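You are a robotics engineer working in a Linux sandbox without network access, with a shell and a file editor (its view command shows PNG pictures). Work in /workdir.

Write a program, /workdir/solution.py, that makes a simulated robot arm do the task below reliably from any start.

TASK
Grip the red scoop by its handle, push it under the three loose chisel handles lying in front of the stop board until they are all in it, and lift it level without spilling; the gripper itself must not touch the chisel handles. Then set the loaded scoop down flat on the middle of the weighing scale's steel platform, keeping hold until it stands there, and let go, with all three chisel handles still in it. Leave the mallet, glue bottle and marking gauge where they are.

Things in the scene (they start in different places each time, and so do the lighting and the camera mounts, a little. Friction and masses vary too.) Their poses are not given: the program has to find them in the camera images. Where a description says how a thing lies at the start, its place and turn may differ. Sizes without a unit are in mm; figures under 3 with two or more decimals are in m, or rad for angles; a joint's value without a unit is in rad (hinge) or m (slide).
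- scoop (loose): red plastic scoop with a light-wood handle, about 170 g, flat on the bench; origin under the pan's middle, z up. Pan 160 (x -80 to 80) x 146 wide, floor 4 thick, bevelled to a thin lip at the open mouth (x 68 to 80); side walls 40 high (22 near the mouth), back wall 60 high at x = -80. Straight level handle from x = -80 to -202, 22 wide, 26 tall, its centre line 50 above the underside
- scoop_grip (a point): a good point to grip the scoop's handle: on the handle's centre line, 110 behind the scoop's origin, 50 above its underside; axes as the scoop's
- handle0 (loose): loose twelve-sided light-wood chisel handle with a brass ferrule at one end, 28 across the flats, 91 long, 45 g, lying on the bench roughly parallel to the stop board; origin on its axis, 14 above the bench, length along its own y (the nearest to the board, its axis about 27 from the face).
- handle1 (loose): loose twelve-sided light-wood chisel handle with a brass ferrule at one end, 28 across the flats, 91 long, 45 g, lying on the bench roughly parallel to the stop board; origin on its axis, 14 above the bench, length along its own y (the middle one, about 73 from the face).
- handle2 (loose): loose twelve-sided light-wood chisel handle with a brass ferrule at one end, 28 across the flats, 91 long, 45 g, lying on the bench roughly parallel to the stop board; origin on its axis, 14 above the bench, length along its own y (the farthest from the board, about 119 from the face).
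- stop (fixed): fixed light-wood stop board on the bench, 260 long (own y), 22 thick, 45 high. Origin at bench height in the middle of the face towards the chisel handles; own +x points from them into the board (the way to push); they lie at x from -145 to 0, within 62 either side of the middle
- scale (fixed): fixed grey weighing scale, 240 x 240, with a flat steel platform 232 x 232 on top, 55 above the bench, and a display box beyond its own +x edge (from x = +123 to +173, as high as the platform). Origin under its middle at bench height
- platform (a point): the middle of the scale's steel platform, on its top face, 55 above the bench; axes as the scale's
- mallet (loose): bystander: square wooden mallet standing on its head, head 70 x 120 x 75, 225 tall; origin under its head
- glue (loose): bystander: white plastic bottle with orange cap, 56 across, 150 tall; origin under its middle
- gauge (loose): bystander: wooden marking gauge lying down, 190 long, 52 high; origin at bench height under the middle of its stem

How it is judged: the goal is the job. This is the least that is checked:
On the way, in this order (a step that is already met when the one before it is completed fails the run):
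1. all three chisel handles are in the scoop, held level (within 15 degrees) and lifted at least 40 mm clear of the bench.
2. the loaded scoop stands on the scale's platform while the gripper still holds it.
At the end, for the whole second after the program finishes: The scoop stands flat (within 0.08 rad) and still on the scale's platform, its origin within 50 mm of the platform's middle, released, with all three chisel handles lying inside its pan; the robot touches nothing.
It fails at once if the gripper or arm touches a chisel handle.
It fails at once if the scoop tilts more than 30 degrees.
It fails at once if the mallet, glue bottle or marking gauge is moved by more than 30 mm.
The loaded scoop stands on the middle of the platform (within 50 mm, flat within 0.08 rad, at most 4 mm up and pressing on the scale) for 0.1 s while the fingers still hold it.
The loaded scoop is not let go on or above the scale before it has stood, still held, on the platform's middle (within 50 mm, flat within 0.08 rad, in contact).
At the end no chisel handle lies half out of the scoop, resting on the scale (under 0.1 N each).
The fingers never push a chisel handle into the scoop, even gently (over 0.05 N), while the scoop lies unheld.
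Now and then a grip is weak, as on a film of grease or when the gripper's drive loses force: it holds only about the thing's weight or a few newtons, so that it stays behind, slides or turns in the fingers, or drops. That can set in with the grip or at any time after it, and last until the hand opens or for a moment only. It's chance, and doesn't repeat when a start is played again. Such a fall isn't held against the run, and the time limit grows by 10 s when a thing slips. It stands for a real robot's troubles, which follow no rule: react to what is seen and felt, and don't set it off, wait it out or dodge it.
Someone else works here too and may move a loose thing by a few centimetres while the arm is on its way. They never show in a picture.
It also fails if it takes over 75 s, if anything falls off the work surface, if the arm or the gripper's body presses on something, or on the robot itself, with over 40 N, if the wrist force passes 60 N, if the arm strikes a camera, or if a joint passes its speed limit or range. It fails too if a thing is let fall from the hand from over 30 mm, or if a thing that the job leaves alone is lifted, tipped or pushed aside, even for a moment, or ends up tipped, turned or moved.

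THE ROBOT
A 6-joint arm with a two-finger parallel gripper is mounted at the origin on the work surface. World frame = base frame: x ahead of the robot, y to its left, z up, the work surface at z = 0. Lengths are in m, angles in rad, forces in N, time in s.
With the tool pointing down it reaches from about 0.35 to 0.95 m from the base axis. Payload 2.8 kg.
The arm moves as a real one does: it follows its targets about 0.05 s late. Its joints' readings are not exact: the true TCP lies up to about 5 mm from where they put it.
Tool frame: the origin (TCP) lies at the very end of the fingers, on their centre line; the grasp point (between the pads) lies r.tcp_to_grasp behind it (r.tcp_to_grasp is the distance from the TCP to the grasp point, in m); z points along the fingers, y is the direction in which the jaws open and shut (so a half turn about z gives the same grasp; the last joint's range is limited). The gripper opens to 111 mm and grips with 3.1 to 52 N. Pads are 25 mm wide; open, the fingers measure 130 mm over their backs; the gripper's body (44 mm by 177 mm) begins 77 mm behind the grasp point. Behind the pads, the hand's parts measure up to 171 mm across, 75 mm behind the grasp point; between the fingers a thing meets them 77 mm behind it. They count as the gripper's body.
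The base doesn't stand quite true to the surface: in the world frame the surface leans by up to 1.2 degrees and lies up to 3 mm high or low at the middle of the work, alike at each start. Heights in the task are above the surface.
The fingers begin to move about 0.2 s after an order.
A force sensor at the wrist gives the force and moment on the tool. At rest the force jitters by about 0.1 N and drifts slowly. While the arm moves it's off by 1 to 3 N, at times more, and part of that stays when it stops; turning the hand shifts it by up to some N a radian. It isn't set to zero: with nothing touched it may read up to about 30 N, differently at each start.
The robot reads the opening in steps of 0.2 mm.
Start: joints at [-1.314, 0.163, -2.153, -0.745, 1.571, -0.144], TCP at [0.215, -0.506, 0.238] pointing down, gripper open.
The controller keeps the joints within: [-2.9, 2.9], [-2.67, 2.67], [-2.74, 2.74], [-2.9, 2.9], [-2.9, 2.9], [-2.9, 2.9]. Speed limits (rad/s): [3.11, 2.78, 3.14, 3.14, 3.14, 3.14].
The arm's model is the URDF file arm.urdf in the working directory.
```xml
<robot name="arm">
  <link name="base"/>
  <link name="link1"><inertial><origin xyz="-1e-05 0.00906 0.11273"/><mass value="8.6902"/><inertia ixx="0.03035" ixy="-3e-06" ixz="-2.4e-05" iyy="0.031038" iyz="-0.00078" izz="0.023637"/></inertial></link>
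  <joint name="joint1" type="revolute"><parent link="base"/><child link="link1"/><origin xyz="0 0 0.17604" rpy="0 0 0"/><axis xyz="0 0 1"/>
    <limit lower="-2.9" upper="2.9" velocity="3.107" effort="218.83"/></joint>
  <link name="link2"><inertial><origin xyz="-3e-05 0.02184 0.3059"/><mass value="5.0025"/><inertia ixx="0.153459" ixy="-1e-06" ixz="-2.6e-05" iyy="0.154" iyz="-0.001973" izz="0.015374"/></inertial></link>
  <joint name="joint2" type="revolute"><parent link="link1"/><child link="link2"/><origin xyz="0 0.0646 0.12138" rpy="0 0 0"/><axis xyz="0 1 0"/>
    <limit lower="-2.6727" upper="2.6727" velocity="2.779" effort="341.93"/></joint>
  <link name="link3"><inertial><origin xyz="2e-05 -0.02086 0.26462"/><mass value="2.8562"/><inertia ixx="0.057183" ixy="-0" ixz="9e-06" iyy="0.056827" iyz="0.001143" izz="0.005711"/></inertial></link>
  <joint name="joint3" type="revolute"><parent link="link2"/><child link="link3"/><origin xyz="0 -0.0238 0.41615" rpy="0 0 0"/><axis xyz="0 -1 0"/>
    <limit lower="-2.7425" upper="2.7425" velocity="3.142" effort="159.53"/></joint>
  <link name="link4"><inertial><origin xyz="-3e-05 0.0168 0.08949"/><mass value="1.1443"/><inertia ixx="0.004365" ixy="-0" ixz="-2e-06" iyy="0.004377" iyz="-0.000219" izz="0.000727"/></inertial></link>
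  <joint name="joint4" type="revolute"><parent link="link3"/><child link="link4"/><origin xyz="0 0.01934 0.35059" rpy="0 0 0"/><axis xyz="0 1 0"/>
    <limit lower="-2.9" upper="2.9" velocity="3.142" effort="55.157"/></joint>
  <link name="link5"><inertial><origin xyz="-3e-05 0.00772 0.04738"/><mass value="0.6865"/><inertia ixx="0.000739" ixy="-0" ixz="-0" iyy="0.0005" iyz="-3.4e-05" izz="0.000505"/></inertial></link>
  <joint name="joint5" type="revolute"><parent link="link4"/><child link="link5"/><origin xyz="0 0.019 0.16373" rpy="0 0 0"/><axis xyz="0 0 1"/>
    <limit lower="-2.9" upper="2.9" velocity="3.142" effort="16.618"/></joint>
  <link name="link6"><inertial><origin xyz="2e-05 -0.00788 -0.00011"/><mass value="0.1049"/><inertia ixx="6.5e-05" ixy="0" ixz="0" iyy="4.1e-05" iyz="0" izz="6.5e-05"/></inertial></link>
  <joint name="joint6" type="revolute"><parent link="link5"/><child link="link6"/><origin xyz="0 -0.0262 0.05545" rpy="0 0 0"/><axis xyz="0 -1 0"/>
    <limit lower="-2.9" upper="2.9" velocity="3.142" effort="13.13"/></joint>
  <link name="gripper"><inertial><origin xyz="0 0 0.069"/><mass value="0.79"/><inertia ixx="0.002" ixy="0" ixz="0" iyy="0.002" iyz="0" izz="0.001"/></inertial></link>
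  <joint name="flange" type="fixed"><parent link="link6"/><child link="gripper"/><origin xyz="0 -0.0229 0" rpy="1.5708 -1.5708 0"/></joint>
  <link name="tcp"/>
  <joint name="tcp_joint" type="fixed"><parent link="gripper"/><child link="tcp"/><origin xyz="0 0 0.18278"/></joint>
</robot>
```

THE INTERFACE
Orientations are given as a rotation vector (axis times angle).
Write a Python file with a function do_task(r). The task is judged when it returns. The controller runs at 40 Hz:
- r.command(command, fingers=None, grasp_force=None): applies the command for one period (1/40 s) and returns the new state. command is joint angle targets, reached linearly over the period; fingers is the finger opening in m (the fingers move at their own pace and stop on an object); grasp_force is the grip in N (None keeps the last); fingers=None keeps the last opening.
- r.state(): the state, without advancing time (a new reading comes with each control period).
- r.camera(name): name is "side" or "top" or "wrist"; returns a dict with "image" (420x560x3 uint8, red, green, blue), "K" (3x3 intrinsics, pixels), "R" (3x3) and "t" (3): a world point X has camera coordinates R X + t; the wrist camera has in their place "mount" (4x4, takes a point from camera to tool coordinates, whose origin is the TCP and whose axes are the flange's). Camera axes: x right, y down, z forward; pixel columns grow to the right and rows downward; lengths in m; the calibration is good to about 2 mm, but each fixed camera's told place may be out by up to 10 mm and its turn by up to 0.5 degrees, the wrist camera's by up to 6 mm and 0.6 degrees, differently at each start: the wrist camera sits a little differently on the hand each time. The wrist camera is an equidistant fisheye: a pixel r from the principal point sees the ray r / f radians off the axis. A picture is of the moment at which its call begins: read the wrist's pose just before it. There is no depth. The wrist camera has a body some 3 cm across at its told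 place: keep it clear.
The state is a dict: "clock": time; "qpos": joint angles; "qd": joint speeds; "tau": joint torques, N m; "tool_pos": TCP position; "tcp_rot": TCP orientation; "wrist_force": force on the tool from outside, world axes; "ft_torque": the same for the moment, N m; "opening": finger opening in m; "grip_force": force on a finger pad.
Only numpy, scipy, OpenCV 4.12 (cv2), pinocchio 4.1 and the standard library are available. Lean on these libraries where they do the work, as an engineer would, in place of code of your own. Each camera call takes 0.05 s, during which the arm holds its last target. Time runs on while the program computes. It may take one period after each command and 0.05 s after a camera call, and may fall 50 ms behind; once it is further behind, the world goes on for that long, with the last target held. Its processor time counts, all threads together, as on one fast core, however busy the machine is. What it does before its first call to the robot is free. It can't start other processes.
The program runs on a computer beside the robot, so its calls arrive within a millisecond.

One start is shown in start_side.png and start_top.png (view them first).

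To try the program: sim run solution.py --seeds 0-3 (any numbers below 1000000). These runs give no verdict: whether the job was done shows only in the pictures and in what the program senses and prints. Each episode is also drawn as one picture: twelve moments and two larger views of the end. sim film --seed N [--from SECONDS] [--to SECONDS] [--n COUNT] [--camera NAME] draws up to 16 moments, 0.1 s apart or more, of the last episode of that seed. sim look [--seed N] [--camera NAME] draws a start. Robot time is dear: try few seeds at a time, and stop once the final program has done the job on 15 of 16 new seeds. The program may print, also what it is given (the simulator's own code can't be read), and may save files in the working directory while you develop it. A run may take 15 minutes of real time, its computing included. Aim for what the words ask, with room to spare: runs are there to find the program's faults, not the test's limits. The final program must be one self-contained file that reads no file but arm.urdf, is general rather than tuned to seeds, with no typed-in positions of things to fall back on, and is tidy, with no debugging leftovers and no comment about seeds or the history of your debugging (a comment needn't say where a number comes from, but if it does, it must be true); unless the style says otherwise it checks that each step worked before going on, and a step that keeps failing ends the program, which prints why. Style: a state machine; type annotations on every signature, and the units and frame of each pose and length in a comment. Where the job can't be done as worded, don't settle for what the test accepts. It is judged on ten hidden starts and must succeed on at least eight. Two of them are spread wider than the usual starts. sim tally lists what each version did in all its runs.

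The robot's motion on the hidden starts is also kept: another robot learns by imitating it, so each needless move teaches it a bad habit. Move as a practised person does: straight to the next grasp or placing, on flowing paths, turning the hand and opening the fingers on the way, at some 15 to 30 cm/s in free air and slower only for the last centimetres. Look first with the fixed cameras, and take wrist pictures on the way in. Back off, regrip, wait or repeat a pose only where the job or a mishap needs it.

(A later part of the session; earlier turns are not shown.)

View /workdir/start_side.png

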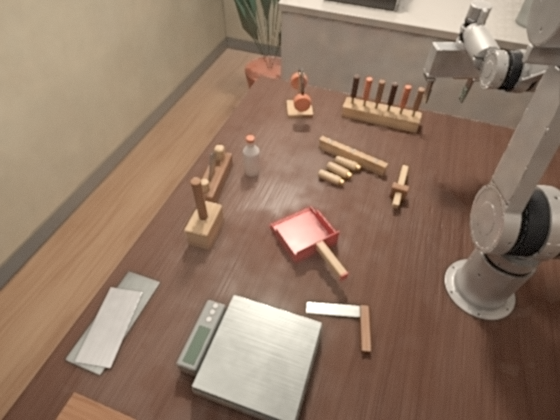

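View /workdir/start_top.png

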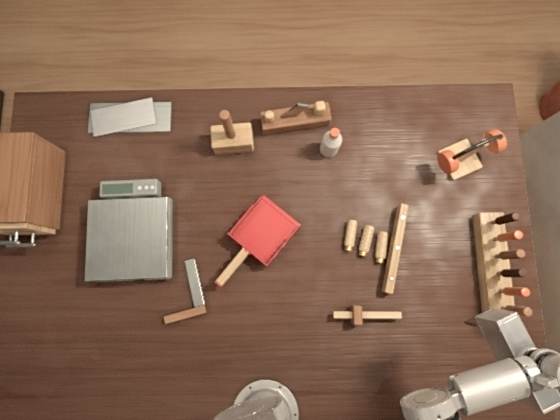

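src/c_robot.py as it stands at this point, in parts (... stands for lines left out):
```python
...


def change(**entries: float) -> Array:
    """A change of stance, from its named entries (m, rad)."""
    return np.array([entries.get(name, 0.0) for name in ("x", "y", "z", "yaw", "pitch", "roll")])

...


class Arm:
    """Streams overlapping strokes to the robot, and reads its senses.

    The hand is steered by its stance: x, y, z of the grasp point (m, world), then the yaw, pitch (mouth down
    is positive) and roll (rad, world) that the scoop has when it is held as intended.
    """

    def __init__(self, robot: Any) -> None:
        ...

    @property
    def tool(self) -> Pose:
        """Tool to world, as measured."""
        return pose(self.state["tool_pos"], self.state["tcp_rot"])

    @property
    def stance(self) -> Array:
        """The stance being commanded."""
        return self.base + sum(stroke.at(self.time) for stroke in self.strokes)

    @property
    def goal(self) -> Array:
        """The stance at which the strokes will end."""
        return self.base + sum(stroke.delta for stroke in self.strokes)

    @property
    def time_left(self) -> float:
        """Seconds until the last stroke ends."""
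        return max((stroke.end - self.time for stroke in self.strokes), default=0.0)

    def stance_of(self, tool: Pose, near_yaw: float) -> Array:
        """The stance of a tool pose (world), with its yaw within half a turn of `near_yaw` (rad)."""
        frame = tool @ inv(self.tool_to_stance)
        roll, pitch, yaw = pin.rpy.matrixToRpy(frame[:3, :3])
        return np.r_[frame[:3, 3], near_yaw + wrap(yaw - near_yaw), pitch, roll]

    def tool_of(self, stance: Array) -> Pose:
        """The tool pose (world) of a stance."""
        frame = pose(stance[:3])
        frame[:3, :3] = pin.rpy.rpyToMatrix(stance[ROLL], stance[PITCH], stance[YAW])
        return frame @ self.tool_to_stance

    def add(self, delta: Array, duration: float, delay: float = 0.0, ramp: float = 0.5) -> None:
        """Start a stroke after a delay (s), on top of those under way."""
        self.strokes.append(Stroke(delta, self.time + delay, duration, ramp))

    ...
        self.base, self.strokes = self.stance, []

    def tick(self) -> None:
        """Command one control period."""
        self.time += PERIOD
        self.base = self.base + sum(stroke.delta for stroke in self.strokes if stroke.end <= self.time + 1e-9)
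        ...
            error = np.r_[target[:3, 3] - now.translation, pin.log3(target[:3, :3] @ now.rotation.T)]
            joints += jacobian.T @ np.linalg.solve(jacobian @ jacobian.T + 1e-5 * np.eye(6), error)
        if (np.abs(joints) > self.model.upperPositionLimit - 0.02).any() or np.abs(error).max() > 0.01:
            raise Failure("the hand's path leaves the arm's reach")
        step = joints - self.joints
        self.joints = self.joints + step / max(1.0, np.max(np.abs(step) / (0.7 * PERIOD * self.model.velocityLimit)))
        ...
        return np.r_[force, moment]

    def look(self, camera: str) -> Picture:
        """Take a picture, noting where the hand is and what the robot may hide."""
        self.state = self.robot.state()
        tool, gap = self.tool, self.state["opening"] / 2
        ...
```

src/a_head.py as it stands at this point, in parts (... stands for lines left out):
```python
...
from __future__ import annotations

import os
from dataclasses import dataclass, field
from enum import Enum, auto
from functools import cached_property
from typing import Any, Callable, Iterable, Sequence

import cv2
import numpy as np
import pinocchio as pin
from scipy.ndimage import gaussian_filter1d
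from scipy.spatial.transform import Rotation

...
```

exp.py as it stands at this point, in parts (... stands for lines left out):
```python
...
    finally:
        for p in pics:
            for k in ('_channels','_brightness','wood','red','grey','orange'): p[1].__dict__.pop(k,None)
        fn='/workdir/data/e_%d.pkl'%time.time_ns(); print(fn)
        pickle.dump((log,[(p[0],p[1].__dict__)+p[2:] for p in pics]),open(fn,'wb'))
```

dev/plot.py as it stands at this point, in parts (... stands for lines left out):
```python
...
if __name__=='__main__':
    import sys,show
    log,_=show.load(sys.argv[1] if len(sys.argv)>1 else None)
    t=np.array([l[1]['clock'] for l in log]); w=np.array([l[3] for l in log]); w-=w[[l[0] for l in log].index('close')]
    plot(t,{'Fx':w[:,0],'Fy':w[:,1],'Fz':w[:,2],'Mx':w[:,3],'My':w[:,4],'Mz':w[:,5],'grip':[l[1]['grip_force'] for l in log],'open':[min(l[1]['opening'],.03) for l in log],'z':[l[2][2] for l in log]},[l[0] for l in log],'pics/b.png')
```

```bash
cd /workdir; python - <<'E'
p='/workdir/src/b_vision.py'
s=open(p).read()
s=s.replace('''    @cached_property
    def orange''','''    @property
    def white(self) -> Array:
        """As grey, but stronger, for plastic that mirrors the bench's colour."""
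        return 2 * self.grey

    @cached_property
    def orange''')
s=s.replace('"grey": (0.45, 0.95),','"grey": (0.45, 0.95), "white": (0.4, 1.0),')
s=s.replace('both("grey", 0.04), both("grey", 0.09)','both("white", 0.04), both("white", 0.09)')
s=s.replace('''    def __init__(self, intended_hold: Pose) -> None:
        self.intended_hold = intended_hold  # scoop to tool
''','''    def __init__(self) -> None:
        self.intended_hold = np.eye(4)  # scoop to tool
''')
s=s.replace('''        self.holding = False
''','''        self.holding = False
        self.scoop_support = 0.0  # m above the bench: what the scoop stands on when it is not held
''')
s=s.replace('''        return self.bench() @ planar(*self[name])
''','''        return self.bench() @ planar(*self[name]) @ pose((0, 0, self.scoop_support if name == "scoop" else 0))
''')
s=s.replace('''    def bench(self)''','''    def loosen(self, name: str, spread: Sequence[float]) -> None:
        """Allow for an entry having changed by about so much since it was last seen."""
        self.covariance[self.slots[name], self.slots[name]] += np.square(spread)

    def bench(self)''')
a=s.index("def search_chisels"); b=s.index("def search_bystanders")
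s=s[:a]+'''def search_chisels(belief: Belief, pictures: Sequence[Picture], area: Rect, count: int,
                   before: Picture | None = None) -> list[Array]:
    """Rough places (bench frame) of up to `count` chisel handles lying on the bench in `area` (stop board's frame).

    Each picture fills in what those before it cannot see. Wood that already showed in the picture `before`,
    other than in the heap at the board, belongs to other things.
    """
    plan = Plan(belief, area, 0.004, belief.thing("stop", pictures[0].tool))
    wood, unseen = np.zeros(plan.x.shape, np.float32), np.ones(plan.x.shape, bool)
    for picture in pictures:
        seen = unseen & ~plan.hidden(picture, CHISEL_RADIUS, ["stop", "scoop", "scale"])
        wood[seen] = plan.mask(picture, "wood", CHISEL_RADIUS)[seen]
        unseen &= ~seen
    if before is not None:
        others = cv2.dilate(plan.mask(before, "wood", CHISEL_RADIUS), np.ones((3, 3), np.uint8))
        wood *= 1 - others * ~plan.within(np.zeros(3), grown(FOOTPRINTS["heap"], 0.01))
    places = []
    for _ in range(count):
        where, score = plan.search(wood, solid(grown(FOOTPRINTS["chisel"], -0.002), 0.008, 0.6), turns(96, 6))
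        if score < 0.4:
            break
        wood[plan.within(where, grown(FOOTPRINTS["chisel"], 0.002))] = 0
        places.append(flatten(planar(*belief["stop"]) @ planar(*where)))
    return places


def measure_load(belief: Belief, wrist: Picture) -> tuple[float, float]:
    """How many chisel handles' worth of wood shows in the pan, and how far forward it reaches (m, scoop frame)."""
    scoop = belief.thing("scoop", wrist.tool)
    plan = Plan(belief, (-0.076, 0.067, -0.068, 0.069), 0.002, scoop)
    height = 0.004 + CHISEL_RADIUS
    wood = np.nan_to_num(plan.lay(wrist, "wood", height), nan=-1.0) > 0.1
    eye = (inv(scoop) @ belief.camera(wrist))[:3, 3]
    foreshortening = np.cos(np.arctan2(plan.x - eye[0], eye[2] - height))
    count = (wood * foreshortening).sum() * plan.cell ** 2 / CHISEL_AREA
    return float(count), float(plan.x[0][wood.sum(0) * plan.cell > 0.02].max(initial=-LIP_X))


'''+s[b:]
s=s.replace("CHISEL_HALF_LENGTH = 0.0455\n","CHISEL_HALF_LENGTH = 0.0455\nCHISEL_AREA = 0.00245  # m^2, seen from above\n")
s=s.replace('''        points = self._points(picture, height).reshape(-1, 3)
        rings = self.belief.hiders(picture, names)
        return np.any([covered(points, ring, 0.003) for ring in rings], axis=0).reshape(self.x.shape)''','''        points = self._points(picture, height)
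        flat = points.reshape(-1, 3)
        hidden = np.any([covered(flat, ring, 0.003) for ring in self.belief.hiders(picture, names)], axis=0)
        return hidden.reshape(self.x.shape) | np.isnan(self.lay(picture, "wood", height)) | (points[..., 2] < 0.02)''').replace("Which cells at a height (m, grid frame) the robot or the named things cover in the picture.","Which cells at a height (m, grid frame) are out of the picture, or behind the robot or the named things.")
s=s.replace('''    return (seen @ outward.T - (rays * outward).sum(1)).max(1) < margin''','''    return (outward @ seen.T - (rays * outward).sum(1)[:, None]).max(0) < margin''')
s=s.replace('''    "gauge": (-0.095, 0.095, -0.011, 0.011),''','''    "shaft": (-0.016, 0.016, -0.016, 0.016),
    "gauge": (-0.095, 0.095, -0.011, 0.011),
    "fence": (-0.05, 0.05, -0.03, 0.03),''')
open(p,'w').write(s)
E
cat > src/c_robot.py <<'E'
# ---------------------------------------------------------------- the arm

PERIOD = 0.025  # s
GRAVITY = np.array([0.0, 0.0, -9.81])  # m/s^2, world
FLANGE = np.array([0.0, 0.0, -0.18278])  # m, tool frame: the point about which the wrist's moment is read
HAND_CENTRE = FLANGE + (0, 0, 0.069)  # m, tool frame
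HAND_MASS = 1.0  # kg: the gripper, and an allowance for its camera
X, Y, Z, YAW, PITCH, ROLL = range(6)  # the entries of a "stance": see Arm


def change(**entries: float) -> Array:
    """A change of stance, from its named entries (m, rad)."""
    return np.array([entries.get(name, 0.0) for name in ("x", "y", "z", "yaw", "pitch", "roll")])


@dataclass(frozen=True)
class Stroke:
    """One smooth change of stance. Strokes overlap and add up, which makes the hand's path flow."""
    path: Array  # the whole change of stance, or evenly spaced changes along the way to it, one to a row
    start: float  # s
    duration: float  # s
    ramp: float = np.inf  # s spent speeding up, and again slowing down; at most half the duration

    def at(self, time: float | Array) -> Array:
        """The change made by a time (s), or by each of several."""
        share = np.clip((np.asarray(time) - self.start) / self.duration, 0, 1)
        ramp = min(self.ramp / self.duration, 0.5)
        near = np.minimum(share, 1 - share)
        ramped = np.minimum(near, ramp)
        made = (ramped / 2 - ramp / (2 * np.pi) * np.sin(np.pi * ramped / ramp) + near - ramped) / (1 - ramp)
        made = np.where(share < 0.5, made, 1 - made)
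        if self.path.ndim == 1:
            return np.multiply.outer(made, self.path)
        return np.stack([np.interp(made, np.linspace(0, 1, len(entry)), entry) for entry in self.path.T], axis=-1)

    @property
    def end(self) -> float:
        return self.start + self.duration


def travel_time(distance: float, speed: float, ramp: float) -> float:
    """Seconds for a stroke over a distance (m or rad) at a top speed (per s), with ramps of `ramp` (s) if it is long."""
    cruise = abs(distance) / speed
    return max(cruise + ramp if cruise > ramp else 2 * np.sqrt(cruise * ramp), 0.2)


class Arm:
    """Streams overlapping strokes to the robot, and reads its senses.

    The hand is steered by its stance: x, y, z of the grasp point (m, world), then the yaw, pitch (mouth down
    is positive) and roll (rad, world) that the scoop has when it is held as intended.
    """

    def __init__(self, robot: Any) -> None:
        self.robot = robot
        urdf = os.path.join(os.path.dirname(os.path.abspath(__file__)), "arm.urdf")
        self.model = pin.buildModelFromUrdf(urdf if os.path.exists(urdf) else "arm.urdf")
        self.data = self.model.createData()
        self.tcp = self.model.getFrameId("tcp")
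        self.state = robot.state()
        self.joints = np.array(self.state["qpos"])  # rad, as last commanded
        self.strokes: list[Stroke] = []
        self.time = 0.0  # s along the strokes; it stands still while a picture is taken
        self.opening: float | None = None  # m, as ordered
        self.grip_force: float | None = None  # N, as ordered
        self.velocities = np.zeros((2, 3))  # m/s, world: of the hand's centre and the pan's
        self.moment = 0.0  # N m about the jaws' axis, mouth down positive, less the hand's own; not zeroed
        self.moment_per_kg = 1.0  # N m that 1 kg in the middle of the pan adds at this instant
        self.lean_hand(0.0)

    def lean_hand(self, lean: float) -> None:
        """Choose by how much (rad) the hand leans back from the pan. Only while at rest and empty-handed."""
        upright = pose(rotvec=(np.pi, 0, 0)) @ pose((0, 0, self.robot.tcp_to_grasp))
        self.tool_to_stance = pose(rotvec=(0, -lean, 0)) @ upright
        self.intended_hold = inv(self.tool_to_stance) @ pose(np.negative(GRIP_POINT))  # scoop to tool
        self.base = self.stance_of(self.tool, 0.0)  # the stance to which the strokes add

    @property
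    def tool(self) -> Pose:
        """Tool to world, as measured."""
        return pose(self.state["tool_pos"], self.state["tcp_rot"])

    @property
    def force(self) -> Array:
        """Force on the hand (N, world); not zeroed."""
        return np.array(self.state["wrist_force"])

    @property
    def stance(self) -> Array:
        """The stance being commanded."""
        return self.base + sum(stroke.at(self.time) for stroke in self.strokes)

    @property
    def goal(self) -> Array:
        """The stance at which the strokes will end."""
        return self.base + sum(stroke.at(stroke.end) for stroke in self.strokes)

    @property
    def time_left(self) -> float:
        """Seconds until the last stroke ends."""
        return max((stroke.end - self.time for stroke in self.strokes), default=0.0)

    def stance_of(self, tool: Pose, near_yaw: float) -> Array:
        """The stance of a tool pose (world), with its yaw within half a turn of `near_yaw` (rad)."""
        frame = tool @ inv(self.tool_to_stance)
        roll, pitch, yaw = pin.rpy.matrixToRpy(frame[:3, :3])
        return np.r_[frame[:3, 3], near_yaw + wrap(yaw - near_yaw), pitch, roll]

    def tool_of(self, stance: Array) -> Pose:
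        """The tool pose (world) of a stance."""
        frame = pose(stance[:3])
        frame[:3, :3] = pin.rpy.rpyToMatrix(stance[ROLL], stance[PITCH], stance[YAW])
        return frame @ self.tool_to_stance

    def add(self, path: Array, duration: float, delay: float = 0.0, ramp: float = np.inf) -> None:
        """Start a stroke after a delay (s), on top of those under way."""
        self.strokes.append(Stroke(path, self.time + delay, duration, ramp))

    def brake(self, duration: float) -> None:
        """Drop all strokes and slow to a stop within a duration (s)."""
        now = self.stance
        velocity = (self.base + sum(stroke.at(self.time + PERIOD) for stroke in self.strokes) - now) / PERIOD
        self.base = now - velocity * duration / 2
        self.strokes = [Stroke(velocity * duration, self.time - duration, 2 * duration)]

    def stop_at_contact(self) -> None:
        """Drop all strokes and take back the lead that the commands have over the arm."""
        self.base = self.base + sum(stroke.at(self.time - 2 * PERIOD) for stroke in self.strokes)
        self.strokes = []

    def tick(self) -> None:
        """Command one control period."""
        self.time += PERIOD
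        self.base = self.base + sum(stroke.at(stroke.end) for stroke in self.strokes if stroke.end <= self.time + 1e-9)
        self.strokes = [stroke for stroke in self.strokes if stroke.end > self.time + 1e-9]
        target = self.tool_of(self.stance)
        joints = self.joints.copy()
        for _ in range(3):
            jacobian = pin.computeFrameJacobian(self.model, self.data, joints, self.tcp, pin.LOCAL_WORLD_ALIGNED)
            now = pin.updateFramePlacement(self.model, self.data, self.tcp)
            error = np.r_[target[:3, 3] - now.translation, pin.log3(target[:3, :3] @ now.rotation.T)]
            joints += jacobian.T @ np.linalg.solve(jacobian @ jacobian.T + 1e-5 * np.eye(6), error)
        if (np.abs(joints) > self.model.upperPositionLimit - 0.02).any() or np.abs(error).max() > 0.01:
            raise Failure("the hand's path leaves the arm's reach")
        step = joints - self.joints
        self.joints = self.joints + step / max(1.0, np.max(np.abs(step) / (0.7 * PERIOD * self.model.velocityLimit)))
        before = self.state["clock"]
        self.state = self.robot.command(self.joints, self.opening, self.grip_force)
        self._weigh(self.state["clock"] - before)

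    def _weigh(self, elapsed: float) -> None:
        """Take the hand's own weight and inertia out of the wrist's moment, `elapsed` (s) after the last reading."""
        axes = self.tool[:3, :3]
        jacobian = pin.computeFrameJacobian(self.model, self.data, np.array(self.state["qpos"]), self.tcp, pin.LOCAL_WORLD_ALIGNED)
        linear, angular = np.split(jacobian @ self.state["qd"], 2)
        centres = np.array([HAND_CENTRE, self.intended_hold[:3, 3]])
        velocities = linear + np.cross(angular, centres @ axes.T)
        felt = GRAVITY - (velocities - self.velocities) / max(elapsed, PERIOD)
        self.velocities = velocities
        hand, pan = np.cross((centres - FLANGE) @ axes.T, felt) @ -axes[:, 1]
        self.moment = self.state["ft_torque"] @ -axes[:, 1] - HAND_MASS * hand
        self.moment_per_kg = max(pan, 0.8)

    def look(self, camera: str) -> Picture:
        """Take a picture, noting where the hand is and what the robot may hide."""
        state = self.robot.state()
        shot = self.robot.camera(camera)
        tool, gap = pose(state["tool_pos"], state["tcp_rot"]), state["opening"] / 2
        hand = [box(-0.024, 0.024, -0.09, 0.09, -0.15, -0.085)]
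        hand += [np.vstack([box(-0.014, 0.014, side * gap, side * (gap + 0.012), 0.001, 0.001),
                            box(-0.02, 0.02, side * gap, side * (gap + 0.035), -0.088, -0.088)]) for side in (-1, 1)]
        parts = [apply(tool, corners) for corners in hand]
        if camera != "wrist":
            parts.append(apply(tool, box(-0.04, 0.1, -0.04, 0.04, -0.24, -0.14)))
            pin.forwardKinematics(self.model, self.data, np.array(state["qpos"]))
            hubs = [self.data.oMi[index].translation + box(*[-size, size] * 3)
                    for index, size in enumerate((0.09, 0.09, 0.09, 0.07, 0.06, 0.045, 0.045))]
            parts += [np.vstack(pair) for pair in zip(hubs, hubs[1:])]
        return Picture(camera, shot, tool, parts)


# ---------------------------------------------------------------- paths for the held scoop

@dataclass(frozen=True)
class Obstacle:
    """An upright box on the bench."""
    where: Array  # x, y (m), yaw (rad), bench frame
    rect: Rect
    height: float  # m
    margin: float  # m, the gap wanted


def lattice(corners: Array, spacing: float) -> Array:
    """Points about `spacing` (m) apart, filling the box with the given corners."""
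    lines = [np.linspace(low, high, int(np.ceil((high - low) / spacing)) + 1) for low, high in zip(corners.min(0), corners.max(0))]
    return np.stack(np.meshgrid(*lines), axis=-1).reshape(-1, 3)


class Planner:
    """Finds the plainest way for the hand and the scoop past the things on the bench."""

    def __init__(self, arm: Arm, bench: Pose, obstacles: Sequence[Obstacle]) -> None:
        self.obstacles = obstacles
        self.world_to_bench = inv(bench)
        scoop = np.vstack([lattice(box(*FOOTPRINTS["pan"], 0, 0), 0.024), lattice(box(*FOOTPRINTS["grip"], 0.037, 0.037), 0.03)])
        hand = np.vstack([lattice(box(-0.022, 0.022, -0.089, 0.089, -0.17, -0.086), 0.046),
                          lattice(box(-0.045, 0.045, -0.045, 0.045, -0.25, -0.19), 0.046),
                          box(0.06, 0.095, -0.026, 0.008, -0.18, -0.145)])
        self.points = np.vstack([scoop - GRIP_POINT, apply(arm.tool_to_stance, hand)])  # m, stance frame

    def slack(self, stances: Array) -> Array:
        """Gap (m) less the gap wanted, for each stance (rows) and obstacle (columns)."""
        axes = Rotation.from_euler("ZYX", stances[:, YAW:]).as_matrix()
        points = apply(self.world_to_bench, self.points @ axes.transpose(0, 2, 1) + stances[:, None, :3])
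        columns = []
        for obstacle in self.obstacles:
            x, y, z = np.moveaxis(apply(inv(planar(*obstacle.where)), points), -1, 0)
            x0, x1, y0, y1 = obstacle.rect
            beyond = np.array([np.maximum(x0 - x, x - x1), np.maximum(y0 - y, y - y1), z - obstacle.height])
            gap = np.linalg.norm(np.maximum(beyond, 0), axis=0) + np.minimum(beyond.max(0), 0)
            columns.append(gap.min(1) - obstacle.margin)
        return np.column_stack(columns)

    def route(self, start: Array, goal: Array, rises: Sequence[float], speed: float, ramp: float,
              turn_spans: Sequence[tuple[float, float]]) -> list[Stroke]:
        """Strokes (from time 0) that rise, cross at up to `speed` (m/s) while turning, and come down at the goal stance.

        The choices are, in order of preference: how far (m) to rise above the higher end, during which share of
        the crossing to turn, and how far to swing out of the straight line.
        """
        allowed = np.minimum(self.slack(np.array([start, goal])).min(0) - 0.002, 0.0)
        swings = [np.zeros(2)] + [size * np.array([np.cos(a), np.sin(a)]) for size in (0.025, 0.05, 0.08, 0.12) for a in turns(360, 45)]
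        choices = sorted(product(rises, enumerate(turn_spans), swings),
                         key=lambda choice: 1.5 * choice[0] + 0.01 * choice[1][0] + np.linalg.norm(choice[2]))
        best, best_slack = [], -np.inf
        for rise, (_, span), swing in choices:
            strokes = self._strokes(goal - start, max(goal[Z] - start[Z], 0) + rise, swing, span, speed, ramp)
            times = np.linspace(0, max(stroke.end for stroke in strokes), 36)
            slack = (self.slack(start + sum(stroke.at(times) for stroke in strokes)) - allowed).min()
            if slack >= 0:
                return strokes
            if slack > best_slack:
                best, best_slack = strokes, slack
        if best_slack < -0.012:
            raise Failure("there is no clear way for the scoop")
        return best

    @staticmethod
    def _strokes(delta: Array, rise: float, swing: Array, span: tuple[float, float], speed: float, ramp: float) -> list[Stroke]:
        """Rise (m), crossing with a sideways swing (m, world), turn within `span` of the crossing, and descent."""
        shares = np.linspace(0, 1, 41)[:, None]
        crossing = shares * delta * [1, 1, 0, 0, 1, 1] + 4 * shares * (1 - shares) * change(x=swing[0], y=swing[1])
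        length = np.linalg.norm(np.diff(crossing[:, :2], axis=0), axis=1).sum()
        across = max(travel_time(length, speed, ramp), travel_time(delta[YAW], 1.3, 0.4) / (span[1] - span[0]))
        up, down = (travel_time(height, 0.15, 0.35) for height in (rise, rise - delta[Z]))
        start = 0.4 * up if rise > 0.003 else 0.0
        lean = delta[Z] if rise < 0.003 else 0.0
        return [Stroke(change(z=rise), 0.0, up),
                Stroke(crossing + shares * change(z=lean), start, across, ramp),
                Stroke(change(yaw=delta[YAW]), start + span[0] * across, (span[1] - span[0]) * across, 0.6),
                Stroke(change(z=delta[Z] - rise - lean), max(start + across - 0.6 * down, up), down)]

E
cat > src/d_task.py <<'E'
# ---------------------------------------------------------------- the job

GRIP_FORCE = 50.0  # N
OPENING = 0.064  # m, round the scoop's handle
HOVER = 0.045  # m above the grip point, from where the hand comes straight down
LANDING_GAP = 0.003  # m above a surface, from where the scoop is lowered by feel
CREEP_SPEED = 0.009  # m/s, while feeling for a contact
RUN_UP = 0.013  # m between the lip and the nearest chisel handle as the push begins
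PUSH_PITCH = 0.04  # rad, mouth down, so that the lip rather than the heel rides on the bench
SEATING_PITCH = -0.21  # rad, mouth up, while the chisel handles roll to the back of the pan
CARRY_PITCH = -0.09  # rad, mouth up
CARRY_HEIGHT = PLATFORM_HEIGHT + 0.012  # m, of the pan's heel above the bench
EMPTY_LOAD = 0.135  # kg in the middle of the pan that would give the empty scoop's moment
SLIP_SPREAD = (0.004, 0.0, 0.003, 0.0, 0.04, 0.0)  # m, rad: how the hold may shift between two pictures
MOST_VISITS = 6  # to any one state


class State(Enum):
    SURVEY = auto()
    REACH = auto()
    GRIP = auto()
    TAKE_STOCK = auto()
    LINE_UP = auto()
    PUSH = auto()
    LIFT = auto()
    CARRY = auto()
    SET_DOWN = auto()
    RELEASE = auto()
    RECOVER = auto()
    DONE = auto()


class Slipped(Exception):
    """The scoop is no longer held firmly."""


class Job:
    """The state machine. Each state is the method of its name, which returns the next state."""

    def __init__(self, robot: Any) -> None:
        self.belief = Belief()
        self.arm = Arm(robot)
        self.bystanders: dict[str, Array] = {}  # x, y (m), yaw (rad), bench frame
        self.first_top: Picture | None = None  # before anything was touched
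        self.top: Picture | None = None  # taken while the fingers closed, if still up to date
        self.zero_moment = 0.0  # N m, with the hand empty
        self.least_load = -np.inf  # kg: the scoop has slipped if it weighs less
        self.light_readings = 0
        self.trail: list[Array] = []  # the stances passed through since the scoop left the bench
        self.lip_path = np.zeros((0, 3))  # x, y (m) and heading (rad) of the lip's middle, stop board's frame

    def run(self) -> None:
        state, visits = State.SURVEY, Counter()
        while state is not State.DONE:
            visits[state] += 1
            if visits[state] > MOST_VISITS:
                raise Failure(f"the step {state.name} keeps failing")
            try:
                state = getattr(self, state.name.lower())()
            except Slipped as sign:
                print(f"{self.arm.state['clock']:.1f} s: the scoop slipped in {state.name}: {sign}")
                state = State.RECOVER

    # ------------------------------------------------------------ moving and feeling

    @property
    def load(self) -> float:
        """The mass (kg) in the middle of the pan that would give the moment now felt; negative when it is pressed up."""
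        return (self.arm.moment - self.zero_moment) / self.arm.moment_per_kg

    def move(self, lead: float = 0.0, until: Callable[[], bool] | None = None, watch: bool = True) -> bool:
        """Follow the strokes to `lead` (s) before their end, watching the grip. True if `until` stopped them at a contact."""
        while self.arm.time_left > lead + 1e-6:
            self.arm.tick()
            if self.belief.holding and watch:
                self.trail.append(self.arm.stance)
                self.watch_grip()
            if until is not None and until():
                self.arm.stop_at_contact()
                return True
        return False

    def wait(self, duration: float, until: Callable[[], bool] = lambda: False) -> None:
        """Let up to `duration` (s) pass, or less if `until` comes true."""
        for _ in range(round(duration / PERIOD)):
            if until():
                break
            self.arm.tick()

    def watch_grip(self) -> None:
        if self.arm.state["opening"] < 0.016 or self.arm.state["grip_force"] < GRIP_FORCE / 2:
            raise Slipped("the fingers lost their grip")
        self.light_readings = self.light_readings + 1 if self.load < self.least_load else 0
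        if self.light_readings >= 2:
            raise Slipped("its weight came off the hand")

    def pressed(self, force: float) -> Callable[[], bool]:
        """A test of whether the force on the hand has changed by more than `force` (N) from now."""
        start = self.arm.force
        return lambda: bool(np.linalg.norm(self.arm.force - start) > force)

    def creep(self, direction: Array, distance: float, until: Callable[[], bool]) -> bool:
        """Go on slowly in a direction (unit vector, world) as the strokes end, for up to `distance` (m), to a contact."""
        self.arm.add(np.r_[direction * distance, 0, 0, 0], distance / CREEP_SPEED + 0.1, max(self.arm.time_left - 0.15, 0), 0.1)
        return self.move(until=until)

    def steer(self, goal: Array) -> float:
        """Bend the motion under way towards a new goal stance; returns how far (m) the goal moved."""
        delta = goal - self.arm.goal
        distance = max(np.linalg.norm(delta[:3]), 0.1 * np.abs(delta[3:]).max())
        self.arm.add(delta, max(self.arm.time_left, travel_time(distance, 0.2, 0.3)))
        return float(distance)

    def stance_for(self, scoop: Pose) -> Array:
        """The stance that holds the scoop at a pose in the bench frame."""
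        hold = self.belief.hold() if self.belief.holding else self.arm.intended_hold
        return self.arm.stance_of(self.belief.bench() @ scoop @ inv(hold), self.arm.goal[YAW])

    def stance_at_lip(self, lip: Sequence[float], height: float, pitch: float) -> Array:
        """The stance with the lip's middle at x, y, heading (stop board's frame), `height` (m) up, pitched (rad)."""
        return self.stance_for(planar(*self.belief["stop"]) @ planar(*lip) @ pose((0, 0, height), (0, pitch, 0)) @ pose((-LIP_X, 0, 0)))

    def scoop_in(self, name: str, stance: Array | None = None) -> Pose:
        """The scoop's pose in another thing's frame, now or at a stance."""
        tool = self.arm.tool_of(self.arm.stance if stance is None else stance)
        return inv(self.belief.thing(name, tool)) @ self.belief.thing("scoop", tool)

    def planner(self) -> Planner:
        belief, others = self.belief, self.bystanders
        obstacles = [Obstacle(others[name], FOOTPRINTS[part], height, 0.025) for name, part, height in (
            ("mallet", "mallet", 0.075), ("mallet", "shaft", 0.225), ("glue", "glue", 0.15), ("gauge", "gauge", 0.052), ("gauge", "fence", 0.052))]
        obstacles += [Obstacle(belief[name], FOOTPRINTS[part], height, 0.008) for name, part, height in (
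            ("stop", "stop", BOARD_HEIGHT), ("scale", "scale", PLATFORM_HEIGHT), ("scale", "display", PLATFORM_HEIGHT))]
        obstacles += [Obstacle(belief[name], FOOTPRINTS["chisel"], 2 * CHISEL_RADIUS, 0.008) for name in self.loose_chisels()]
        return Planner(self.arm, belief.bench(), obstacles)

    def set_off(self, strokes: Sequence[Stroke]) -> None:
        for stroke in strokes:
            self.arm.add(stroke.path, stroke.duration, stroke.start, stroke.ramp)

    # ------------------------------------------------------------ looking

    def look(self, camera: str) -> Picture:
        self.belief.forget("shake")
        return self.arm.look(camera)

    def loose_chisels(self) -> list[str]:
        """The chisel handles known to lie on the bench."""
        return [name for name in CHISELS if name in self.belief.placed]

    def locate_chisels(self, pictures: Sequence[Picture], area: Rect, count: int) -> None:
        """Find up to `count` chisel handles on the bench within `area` (stop board's frame)."""
        self.belief.placed -= set(CHISELS)
        for name, where in zip(CHISELS, search_chisels(self.belief, pictures, area, count, self.first_top)):
            self.belief.forget(name, where, (0.005, 0.005, 0.1))
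        for name, picture in product(self.loose_chisels(), pictures):
            if self.belief.fit(picture, name, 3 if picture.name == "top" else 8):
                continue

    def locate_scoop(self, picture: Picture) -> bool:
        """Find the scoop afresh, since it may have been moved: near where it was, or else by a search."""
        belief, last = self.belief, self.belief["scoop"]
        belief.forget("scoop", last)
        if belief.fit(picture, "scoop", 24 if picture.name == "wrist" else 6):
            return True
        where, score = search_scoop(belief, picture, (last[0] - 0.25, last[0] + 0.25, last[1] - 0.25, last[1] + 0.25))
        belief.forget("scoop", where)
        if score > 0.4 and belief.fit(picture, "scoop", 20 if picture.name == "wrist" else 6):
            return True
        belief.forget("scoop", last)
        return False

    def check_hold(self) -> Picture:
        """See how the scoop now sits in the fingers, and return the wrist picture."""
        wrist = self.look("wrist")
        self.belief.loosen("held", SLIP_SPREAD)
        if not self.belief.fit(wrist, "scoop", 12, 0.5):
            raise Slipped("it is not where it was held")
        forward, _, up, _, pitch, _ = self.belief["held"]
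        if abs(forward) > 0.015 or abs(up) > 0.009 or abs(pitch) > 0.07:
            raise Slipped("it has moved in the fingers")
        return wrist

    # ------------------------------------------------------------ the states

    def survey(self) -> State:
        """Find everything with the fixed cameras."""
        belief = self.belief
        top, side = self.look("top"), self.look("side")
        belief.forget("scoop", require("scoop", search_scoop(belief, top, WORK_AREA), 0.4))
        belief.forget("stop", search_stop(belief, top))
        belief.forget("scale", search_scale(belief, top, side))
        for name in ("scoop", "scale", "stop"):
            belief.fit(top, name, 5, 0.5)
        self.locate_chisels([top], grown(FOOTPRINTS["heap"], 0.06), len(CHISELS))
        for name, reach in (("scoop", 12), ("scale", 8), ("stop", 5)):
            belief.fit(side, name, reach)
        self.bystanders = search_bystanders(belief, top, side)
        self.first_top = top
        # Leaning back lets the wrist camera see past the lip; close to the base the arm has less room for it.
        radius = np.linalg.norm(apply(planar(*belief["scoop"]), GRIP_POINT)[:2])
        self.arm.lean_hand(np.radians(np.interp(radius, (0.36, 0.44), (8, 25))))
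        belief.intended_hold = self.arm.intended_hold
        return State.REACH

    def grip_stance(self) -> Array:
        return self.stance_for(planar(*self.belief["scoop"]) @ pose((0, 0, self.belief.scoop_support)))

    def reach(self) -> State:
        """Bring the open fingers over the scoop's handle and down round it, correcting from wrist pictures on the way."""
        arm, above = self.arm, change(z=HOVER)
        arm.opening = OPENING
        delta = self.grip_stance() + above - arm.goal
        duration = max(travel_time(np.linalg.norm(delta[:2]), 0.3, 0.6), travel_time(delta[YAW], 1.3, 0.4))
        vertical = travel_time(delta[Z], 0.2, 0.6)
        arm.add(delta * [1, 1, 0, 1, 1, 1], duration, vertical if delta[Z] > 0.005 else 0.0, 0.6)
        arm.add(change(z=delta[Z]), vertical, 0.0 if delta[Z] > 0.005 else max(duration + 0.15 - vertical, 0.0), 0.6)
        if duration > 1.8:
            self.move(0.55 * duration)
            self.belief.fit(self.look("wrist"), "stop", 10)
            self.move(0.8)
            wrist = self.look("wrist")
            if self.locate_scoop(wrist):
                self.belief.fit(wrist, "stop", 6)
                self.steer(self.grip_stance() + above)
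        self.move(0.3)
        if not self.locate_scoop(self.look("wrist")):
            self.move()
            if not (self.locate_scoop(self.look("top")) or self.locate_scoop(self.look("side"))):
                print("the scoop is not to be seen")
            return State.REACH
        if self.steer(self.grip_stance() + above) > 0.008:
            self.move(0.15)
        arm.add(-above, 0.8)
        if self.move(0.1, self.pressed(10.0)):
            print("the fingers met something on the way down")
            arm.add(above / 2, 0.4)
            self.move()
            return State.REACH
        return State.GRIP

    def grip(self) -> State:
        """Close on the handle, and check the grip by feel and by sight."""
        arm, belief = self.arm, self.belief
        arm.opening, arm.grip_force = 0.0, GRIP_FORCE
        self.wait(0.15)
        moments = []
        for _ in range(4):
            arm.tick()
            moments.append(arm.moment)
        self.zero_moment = float(np.mean(moments))
        self.top, side = self.look("top"), self.look("side")
        self.follow_bystanders(self.top, side)
        self.wait(0.8, lambda: arm.state["grip_force"] > 0.9 * GRIP_FORCE)
        belief.holding, self.least_load, self.trail = True, -np.inf, [arm.stance]
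        belief.forget("held")
        self.watch_grip()
        if arm.state["opening"] > 0.028:
            raise Slipped("the fingers did not close on its handle")
        return State.TAKE_STOCK

    def follow_bystanders(self, top: Picture, side: Picture) -> None:
        """Note where the bystanders are now, as far as the arm does not hide them."""
        try:
            found = search_bystanders(self.belief, top, side)
        except Failure:
            return
        for name, where in found.items():
            if 0.015 < np.linalg.norm((where - self.bystanders[name])[:2]) < 0.06:
                self.bystanders[name] = where

    def take_stock(self) -> State:
        """See how many chisel handles are in the pan and where the others lie, and choose what to do about them."""
        wrist = self.check_hold()
        top, self.top = self.top or self.look("top"), None
        missing = len(CHISELS) - round(measure_load(self.belief, wrist)[0])
        if missing > 0:
            self.locate_chisels([top, wrist], grown(FOOTPRINTS["heap"], 0.06), missing)
            if len(self.loose_chisels()) < missing:
                self.locate_chisels([top, wrist], (-0.75, 0.02, -0.45, 0.45), missing)
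        else:
            self.belief.placed -= set(CHISELS)
            return State.LIFT
        if self.loose_chisels():
            return State.LINE_UP
        lip = flatten(self.scoop_in("stop") @ pose((LIP_X, 0, 0)))
        if lip[0] < -0.3 or abs(lip[1]) > 0.12 or abs(lip[2]) > 0.3:
            raise Failure(f"{missing} of the chisel handles cannot be found")
        self.lip_path = path_to_board(lip)  # they may lie hidden under or on the lip
        return State.LINE_UP

    def plan_push(self) -> None:
        """Choose the lip's path so that as many loose chisel handles as possible pass between the pan's walls."""
        if not self.loose_chisels():
            return
        places = np.array([flatten(inv(planar(*self.belief["stop"])) @ planar(*self.belief[name])) for name in self.loose_chisels()])
        heading = float(np.clip(places[:, 2].mean(), -0.6, 0.6)) if places[:, 0].max() < -0.2 else 0.0
        places = np.array([flatten(planar(0, 0, -heading) @ planar(*place)) for place in places])
        across = np.sort(places[:, 1])
        group = max((across[(across >= low) & (across <= low + 0.046)] for low in across), key=len)
        middle = (group[0] + group[-1]) / 2
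        backs = places[:, 0] - CHISEL_RADIUS - CHISEL_HALF_LENGTH * np.abs(np.sin(places[:, 2]))
        back = backs[np.abs(places[:, 1] - middle) < PAN_HALF_WIDTH + CHISEL_HALF_LENGTH + 0.005].min()
        self.lip_path = path_to_board(flatten(planar(0, 0, heading) @ planar(back - RUN_UP, middle, 0)))

    def line_up(self) -> State:
        """Swing the scoop round behind the loose chisel handles, and bring its lip down onto the bench."""
        arm = self.arm
        self.plan_push()
        planner = self.planner()
        pitches = (PUSH_PITCH, 0.08, 0.12, 0.18, 0.25)  # steeper ones lift the scoop's handle over the scale
        starts = np.array([self.stance_at_lip(self.lip_path[0], LANDING_GAP, pitch) for pitch in pitches])
        clear = (planner.slack(starts) + [obstacle.margin for obstacle in planner.obstacles]).min(1) > 0.003
        if not clear.any():
            raise Failure("there is no room for the scoop behind the chisel handles")
        self.push_pitch, start = pitches[clear.argmax()], starts[clear.argmax()]
        near = np.linalg.norm((start - arm.goal)[:2]) < 0.012 and abs((start - arm.goal)[YAW]) < 0.06
        rises = (0.0,) if near else (0.015, 0.04, 0.065) if arm.goal[Z] - start[Z] < 0.02 else (0.0, 0.015)
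        self.set_off(planner.route(arm.goal, start, rises, 0.25, 0.5, ((0, 1), (0.35, 1), (0, 0.65))))
        if not near:
            self.move(arm.time_left - 0.3)
            self.least_load = 0.6 * EMPTY_LOAD
            self.move(0.35)
        self.check_hold()
        self.steer(self.stance_at_lip(self.lip_path[0], LANDING_GAP, self.push_pitch))
        hanging, self.least_load = max(self.load, EMPTY_LOAD), -np.inf
        if not self.creep(-self.belief.bench()[:3, 2], LANDING_GAP + 0.007, lambda: self.load < hanging - 0.15):
            raise Slipped("its lip did not meet the bench")
        return State.PUSH

    def push(self) -> State:
        """Slide the lip along the bench, under the chisel handles and up to the board."""
        arm = self.arm
        shares = np.linspace(0, 1, len(self.lip_path))
        # The lip sinks a little on the way, which the pads take up, so that it stays on the bench.
        heights, pitches = -0.0015 * shares, np.interp(shares, (0.5, 0.8), (self.push_pitch, PUSH_PITCH))
        stances = np.array([self.stance_at_lip(*entries) for entries in zip(self.lip_path, heights, pitches)])
        length = np.linalg.norm(np.diff(self.lip_path[:, :2], axis=0), axis=1).sum()
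        self.belief.placed -= set(CHISELS)
        arm.add(stances - stances[0], travel_time(length, 0.1, 0.45), 0.0, 0.45)
        forward, start = self.belief.thing("stop", arm.tool)[:3, 0], arm.force

        def resisted(force: float) -> Callable[[], bool]:
            return lambda: bool((start - arm.force) @ forward > force)

        touched = self.move(0.2, resisted(15.0)) or self.creep(forward, 0.012, resisted(7.0))
        if touched and apply(self.scoop_in("stop"), (LIP_X, 0, 0))[0] > -0.005:
            return State.LIFT
        print("the lip was held up short of the board" if touched else "the lip did not meet the board")
        arm.add(np.r_[-0.015 * forward, 0, 0, 0], 0.4)
        self.move()
        return State.TAKE_STOCK

    def lift(self) -> State:
        """Raise the mouth and draw back briskly, which rolls the load to the back of the pan; lift, and count the load."""
        arm = self.arm
        scoop = inv(self.belief.bench()) @ self.belief.thing("scoop", arm.tool_of(arm.stance))
        lip, pitch = scoop @ pose((LIP_X, 0, 0)), -np.arcsin(scoop[2, 0])
        backward = -np.r_[scoop[:2, 0], 0, 0, 0, 0]
        tipping = np.array([self.stance_for(pose((0, 0, 0.19 * (pitch - angle))) @ lip @ pose(rotvec=(0, angle - pitch, 0)) @ pose((-LIP_X, 0, 0)))
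                            for angle in np.linspace(pitch, SEATING_PITCH, 12)])
        arm.add(0.0015 * backward, 0.15)
        arm.add(tipping - tipping[0], 0.6, 0.05)
        arm.add(0.025 * backward, 0.35, 0.42)
        carried = self.stance_for(planar(*flatten(scoop)) @ pose((-LIP_X, 0, CARRY_HEIGHT), (0, CARRY_PITCH, 0)) @ pose((LIP_X, 0, 0)))
        arm.add(change(z=carried[Z] - arm.goal[Z]), 0.8, 0.4)
        self.trail = [arm.stance]
        self.move(arm.time_left - 0.25)
        self.least_load = 0.75 * EMPTY_LOAD
        self.move()
        count, front = measure_load(self.belief, self.check_hold())
        if front > 0.06:
            print("a chisel handle lies at the very lip")
            arm.add(0.025 * backward, 0.3)
            arm.add(change(), 0.7)
            self.move()
            count, front = measure_load(self.belief, self.check_hold())
        if round(count) < len(CHISELS):
            print(f"only {round(count)} chisel handles are in the scoop")
            return State.TAKE_STOCK
        return State.CARRY

    def stance_on_scale(self, yaw: float, height: float, pitch: float) -> Array:
        """The stance with the scoop over the platform's middle, its heel `height` (m) above it; yaw in the bench frame."""
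        heel = pose((-LIP_X, 0, PLATFORM_HEIGHT + height), (0, pitch, 0))
        return self.stance_for(planar(*self.belief["scale"][:2], yaw) @ heel @ pose((LIP_X, 0, 0)))

    def carry(self) -> State:
        """Carry the load, nearly level and just clear of the platform, to the middle of the scale."""
        arm = self.arm
        bearing = np.arctan2(self.belief["scale"][1], self.belief["scale"][0])
        yaw = float(np.clip(arm.goal[YAW], bearing - 1.3, bearing + 1.3))  # keeps the wrist on the robot's side of the scale
        goal = self.stance_on_scale(yaw, CARRY_HEIGHT - PLATFORM_HEIGHT, CARRY_PITCH)
        easing = change(pitch=(goal - arm.goal)[PITCH])
        self.set_off(self.planner().route(arm.goal + easing, goal, (0.0,), 0.26, 0.8, ((0.35, 1), (0, 1), (0.6, 1))))
        arm.add(easing, 0.9)
        self.least_load = 1.1 * EMPTY_LOAD
        self.move(0.45)
        self.belief.fit(self.check_hold(), "scale", 8)
        return State.SET_DOWN

    def set_down(self) -> State:
        """Lower the scoop flat onto the platform until that bears its weight, and see that it stands there loaded."""
        arm = self.arm
        goal = self.stance_on_scale(arm.goal[YAW], LANDING_GAP, 0.0)
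        delta = goal - arm.goal
        arm.add(delta * [1, 1, 0, 1, 0, 0], max(arm.time_left, travel_time(np.linalg.norm(delta[:2]), 0.2, 0.4)))
        arm.add(delta * [0, 0, 1, 0, 1, 1], 0.7, max(arm.time_left - 0.45, 0))
        self.least_load = -np.inf
        knocked = self.pressed(20.0)
        if self.move(0.15, knocked, watch=False):
            raise Slipped("it struck the scale")
        self.arm.add(change(z=-LANDING_GAP - 0.007), 0.01 / CREEP_SPEED + 0.1, 0.0, 0.1)
        borne = self.move(until=lambda: self.load < -0.03 or knocked(), watch=False)
        self.wait(0.1)
        wrist = self.look("wrist")
        self.belief.loosen("held", 2 * np.array(SLIP_SPREAD))
        seen = self.belief.fit(wrist, "scoop", 20, 0.5)
        standing = self.scoop_in("scale")
        if not (seen and borne and np.linalg.norm(standing[:2, 3]) < 0.03 and standing[2, 2] > np.cos(0.04)):
            print("the scoop does not yet stand flat on the middle of the platform")
            arm.add(change(z=0.006), 0.3)
            self.move(watch=False)
            return State.SET_DOWN if arm.state["opening"] > 0.016 else State.RECOVER
        if round(measure_load(self.belief, wrist)[0]) < len(CHISELS):
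            print("a chisel handle was lost on the way")
            self.let_go(PLATFORM_HEIGHT)
            return State.GRIP
        return State.RELEASE

    def let_go(self, support: float) -> None:
        """Open the fingers, leaving the scoop on a surface `support` (m) above the bench."""
        belief = self.belief
        belief.forget("scoop", flatten(inv(belief.bench()) @ belief.thing("scoop", self.arm.tool)))
        belief.holding, belief.scoop_support, self.least_load = False, support, -np.inf
        self.arm.opening = OPENING
        self.wait(1.0, lambda: self.arm.state["opening"] > 0.036)
        if self.arm.state["opening"] <= 0.036:
            raise Failure("the fingers do not open")

    def release(self) -> State:
        """Let go, lift the hand clear, and see that the loaded scoop stays on the platform."""
        self.let_go(PLATFORM_HEIGHT)
        self.arm.add(change(z=0.07), 0.7)
        self.move()
        wrist = self.look("wrist")
        if not self.locate_scoop(wrist):
            raise Failure("the scoop does not stand on the platform after letting go")
        if np.linalg.norm(self.scoop_in("scale")[:2, 3]) > 0.04 or round(measure_load(self.belief, wrist)[0]) < len(CHISELS):
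            print("the scoop has moved or lost some of its load")
            return State.REACH
        return State.DONE

    def recover(self) -> State:
        """After a slip: put the scoop down flat at once, let go, and take a fresh grip."""
        arm, belief = self.arm, self.belief
        self.least_load = -np.inf
        heel = apply(self.scoop_in("scale"), (-LIP_X, 0, 0))
        over_scale = np.abs(heel[:2]).max() < 0.125
        dropped = arm.state["opening"] < 0.016
        if over_scale and not dropped:
            belief.forget("held")
            return State.SET_DOWN
        arm.brake(0.15)
        if not dropped:
            self.lay_down()
        self.let_go(PLATFORM_HEIGHT if np.abs(self.scoop_in("scale")[:2, 3]).max() < 0.116 else 0.0)
        if not self.locate_scoop(self.look("wrist")):
            return State.REACH
        offset = inv(arm.tool_of(self.grip_stance())) @ arm.tool_of(arm.goal)
        if abs(offset[1, 3]) > 0.01 or np.linalg.norm(offset[:3, 3]) > 0.03:
            return State.REACH
        self.steer(self.grip_stance())
        return State.REACH if self.move(0.1, self.pressed(10.0)) else State.GRIP

    def lay_down(self) -> None:
        """Lower the slipping scoop onto the bench, going back along its trail as far as needed to find room."""
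        arm = self.arm
        self.belief.forget("held")
        trail = np.array([arm.goal, *self.trail[::-3], self.trail[0]])
        to_bench = inv(self.belief.bench())
        flat = np.array([self.stance_for(pose((0, 0, 0.001)) @ planar(*flatten(to_bench @ arm.tool_of(stance) @ arm.intended_hold)))
                         for stance in trail])
        planner = self.planner()
        gaps = (planner.slack(flat) + [obstacle.margin for obstacle in planner.obstacles]).min(1)
        spot = flat[np.argmax(gaps > min(0.004, gaps.max() - 1e-6))]
        delta = spot - arm.goal
        distance = np.linalg.norm(delta[:2])
        across = travel_time(distance, 0.3, 0.25)
        arm.add(delta * [1, 1, 0, 1, 0, 0], across, 0.0, 0.25)
        arm.add(delta * [0, 0, 1, 0, 1, 1], travel_time(delta[Z], 0.35, 0.2), across - 0.15 if distance > 0.01 else 0.0)
        self.move(until=self.pressed(18.0), watch=False)


def path_to_board(start: Array) -> Array:
    """The lip's way from `start` to just short of the board, which it meets squarely; x, y (m), heading (rad), board's frame."""
    square_x = min(max(start[0] + 0.01, -0.11), -0.005)  # from here on the lip runs straight
    end_y = np.clip(start[1], -0.085, 0.085) if start[0] < -0.2 else start[1]
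    x = np.linspace(min(start[0], -0.006), -0.004, 40)
    curve = CubicHermiteSpline([x[0], square_x], [start[1], end_y], [np.tan(start[2]), 0.0])
    along = np.minimum(x, square_x)
    return np.column_stack([x, curve(along), np.arctan(curve(along, 1))])


def do_task(r: Any) -> None:
    """Do the job with the robot `r`; if a step keeps failing, say why and stop."""
    try:
        Job(r).run()
    except Failure as reason:
        print(f"Stopped: {reason}")
E
python - <<'E'
p='/workdir/src/a_head.py'
s=open(p).read()
s=s.replace("from dataclasses import dataclass, field","from collections import Counter\nfrom dataclasses import dataclass").replace("from typing","from itertools import product\nfrom typing").replace("from scipy.ndimage","from scipy.interpolate import CubicHermiteSpline\nfrom scipy.ndimage")
open(p,'w').write(s)
p='/workdir/src/d_task.py'
s=open(p).read()
s=s.replace('''            if self.belief.fit(picture, name, 3 if picture.name == "top" else 8):
                continue
''','''            self.belief.fit(picture, name, 3 if picture.name == "top" else 8)
''').replace('''        self.lip_path = np.zeros''','''        self.push_pitch = PUSH_PITCH  # rad, as the push begins
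        self.lip_path = np.zeros''')
open(p,'w').write(s)
E
cat > dev/x_log.py <<'E'

# ======== dev harness
import pickle,time,traceback
INJECT=None
def do_task(r):
    log=[];pics=[];tag=['init']; J=None; t_in=[0]; fired=[None]; seen=Counter()
    for st in State:
        n=st.name.lower()
        if hasattr(Job,n):
            def w(self,f=getattr(Job,n),n=n):
                tag[0]=n; t_in[0]=self.arm.state['clock']; seen[n]+=1; print('%s@%.1f'%(n,t_in[0]),end=' '); return f(self)
            setattr(Job,n,w)
    tick=Arm.tick; look=Arm.look; fit=Belief.fit; ml=measure_load
    def tk(self):
        if INJECT and fired[0] is None and tag[0]==INJECT[0] and self.state['clock']-t_in[0]>=INJECT[1]: fired[0]=self.state['clock']; print('[inject]',end=' ')
        weak=fired[0] is not None and fired[0]>=0 and self.state['clock']-fired[0]<INJECT[2]
        if weak and self.opening>0.03 and J.belief.holding is False and tag[0]!='grip': fired[0]=-1; weak=False
        g=self.grip_force
        if weak: self.grip_force=INJECT[3]
        tick(self); self.grip_force=g
        if INJECT and fired[0] is not None and fired[0]>0 and INJECT[4] and self.state['grip_force']>1: self.state=dict(self.state,grip_force=50.)
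        log.append((tag[0],self.state,self.stance,J.load,J.least_load))
    def lk(self,c):
        p=look(self,c); pics.append([tag[0],p,self.state,pickle.dumps(J.belief.__dict__)]); return p
    def ft(self,p,n,*a):
        ok=fit(self,p,n,*a)
        if not ok: print('(no fit %s/%s)'%(p.name,n),end=' ')
        for e in pics:
            if e[1] is p: e[3]=pickle.dumps(self.__dict__)
        return ok
    def m2(b,w):
        o=ml(b,w); print('[n=%.2f front=%.3f held=%s]'%(*o,(b['held'][[0,2,4]]*1000).round(1)),end=' '); return o
    sc=Arm.stop_at_contact
    def s2(self):
        sc(self)
        if J.belief.holding:
            print('<lip %s>'%(apply(J.scoop_in('stop'),(LIP_X,0,0))*1000).round(1) if tag[0]!='set_down' else '<on %s>'%(J.scoop_in('scale')[:3,3]*1000).round(1),end=' ')
    Arm.tick=tk; Arm.look=lk; Belief.fit=ft; globals()['measure_load']=m2; Arm.stop_at_contact=s2
    try:
        J=Job(r); J.run(); print('DONE')
    except Failure as e: print('Stopped:',e)
    finally:
        fn='/workdir/data/e_%d.pkl'%time.time_ns(); print(fn, 'bench',J.belief['bench'].round(4))
        keep=('name','tool','robot_parts','intrinsics','told','image')
        pickle.dump((log,[(p[0],{k:p[1].__dict__[k] for k in keep},p[2],p[3]) for p in pics]),open(fn,'wb'))
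E
cat > dev/build.sh <<'E'
cd /workdir; cat src/a_head.py src/b_vision.py <(echo) src/c_robot.py <(echo) src/d_task.py > solution.py; cat solution.py dev/x_log.py > exp.py
E
python - <<'E'
s=open('/workdir/dev/plot.py').read()
s=s[:s.index("    t=np.array([l[1]")]+'''    t=np.array([l[1]['clock'] for l in log]); F=np.array([l[1]['wrist_force'] for l in log]); P=np.array([l[1]['tool_pos'] for l in log])
    v=np.r_[0,np.linalg.norm(np.diff(P,axis=0),axis=1)/np.diff(t)]
    plot(t,{'F':F-F[0],'load':np.clip([[l[3],l[4]] for l in log],-.3,.5),'grip':[l[1]['grip_force'] for l in log],'speed':v,'z':np.minimum([l[2][2] for l in log],.15),'pitch':np.clip([l[2][4] for l in log],-.3,.2),'yaw':[l[2][3] for l in log]},[l[0] for l in log],'pics/b.png')
'''
open('/workdir/dev/plot.py','w').write(s)
E
bash dev/build.sh; sim run exp.py --seeds 3;  python dev/show.py; python dev/plot.py
```

```text
seed 3: ran (22.46 s, 0.46 s of it while the program computed)
  peaks (forces smoothed over 0.04 s; joint_speed as a share of its limit): {'wrist_N': 32.05, 'joint_speed': 0.59}; upsets: ['scoop was moved 25 mm at 2.1 s']
  printed:
    survey@0.0 (no fit top/handle2) reach@0.0 grip@3.6 take_stock@4.2 [n=0.00 front=-0.080 held=[0.5 3.2 8.3]] (no fit wrist/handle1) (no fit wrist/handle2) line_up@4.2 <lip [-152.4   -1.2    2.1]> push@5.9 <lip [ 1.8 -1.2  0.6]> lift@8.4 9.6 s: the scoop slipped in LIFT: it has moved in the fingers
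    recover@9.6 <lip [-22.5  -1.3   1. ]> grip@10.6 take_stock@11.2 [n=2.63 front=0.008 held=[0.2 1.4 5.7]] lift@11.2 [n=2.65 front=0.008 held=[0.4 1.6 9.5]] carry@12.4 set_down@14.7 <on [ 0.   0.  56.9]> (no fit wrist/scoop) the scoop does not yet stand flat on the middle of the platform
    set_down@16.0 <on [-0.  -0.  58.2]> (no fit wrist/scoop) the scoop does not yet stand flat on the middle of the platform
    set_down@17.0 <on [-0.  -0.  58.6]> (no fit wrist/scoop) the scoop does not yet stand flat on the middle of the platform
    set_down@18.1 <on [-0.  -0.  58.4]> (no fit wrist/scoop) the scoop does not yet stand flat on the middle of the platform
    set_down@19.1 <on [-0.  -0.  58.6]> (no fit wrist/scoop) the scoop does not yet stand flat on the middle of the platform
    set_down@20.1 <on [-0.  -0.  58.6]> (no fit wrist/scoop) the scoop does not yet stand flat on the middle of the platform
    Stopped: the step SET_DOWN keeps failing
    /workdir/data/e_1799219333099285957.pkl bench [ 0.0026 -0.0136 -0.0011]
seed 3 drawn, picture: /workdir/pics/film_17_3.png
1 run
```

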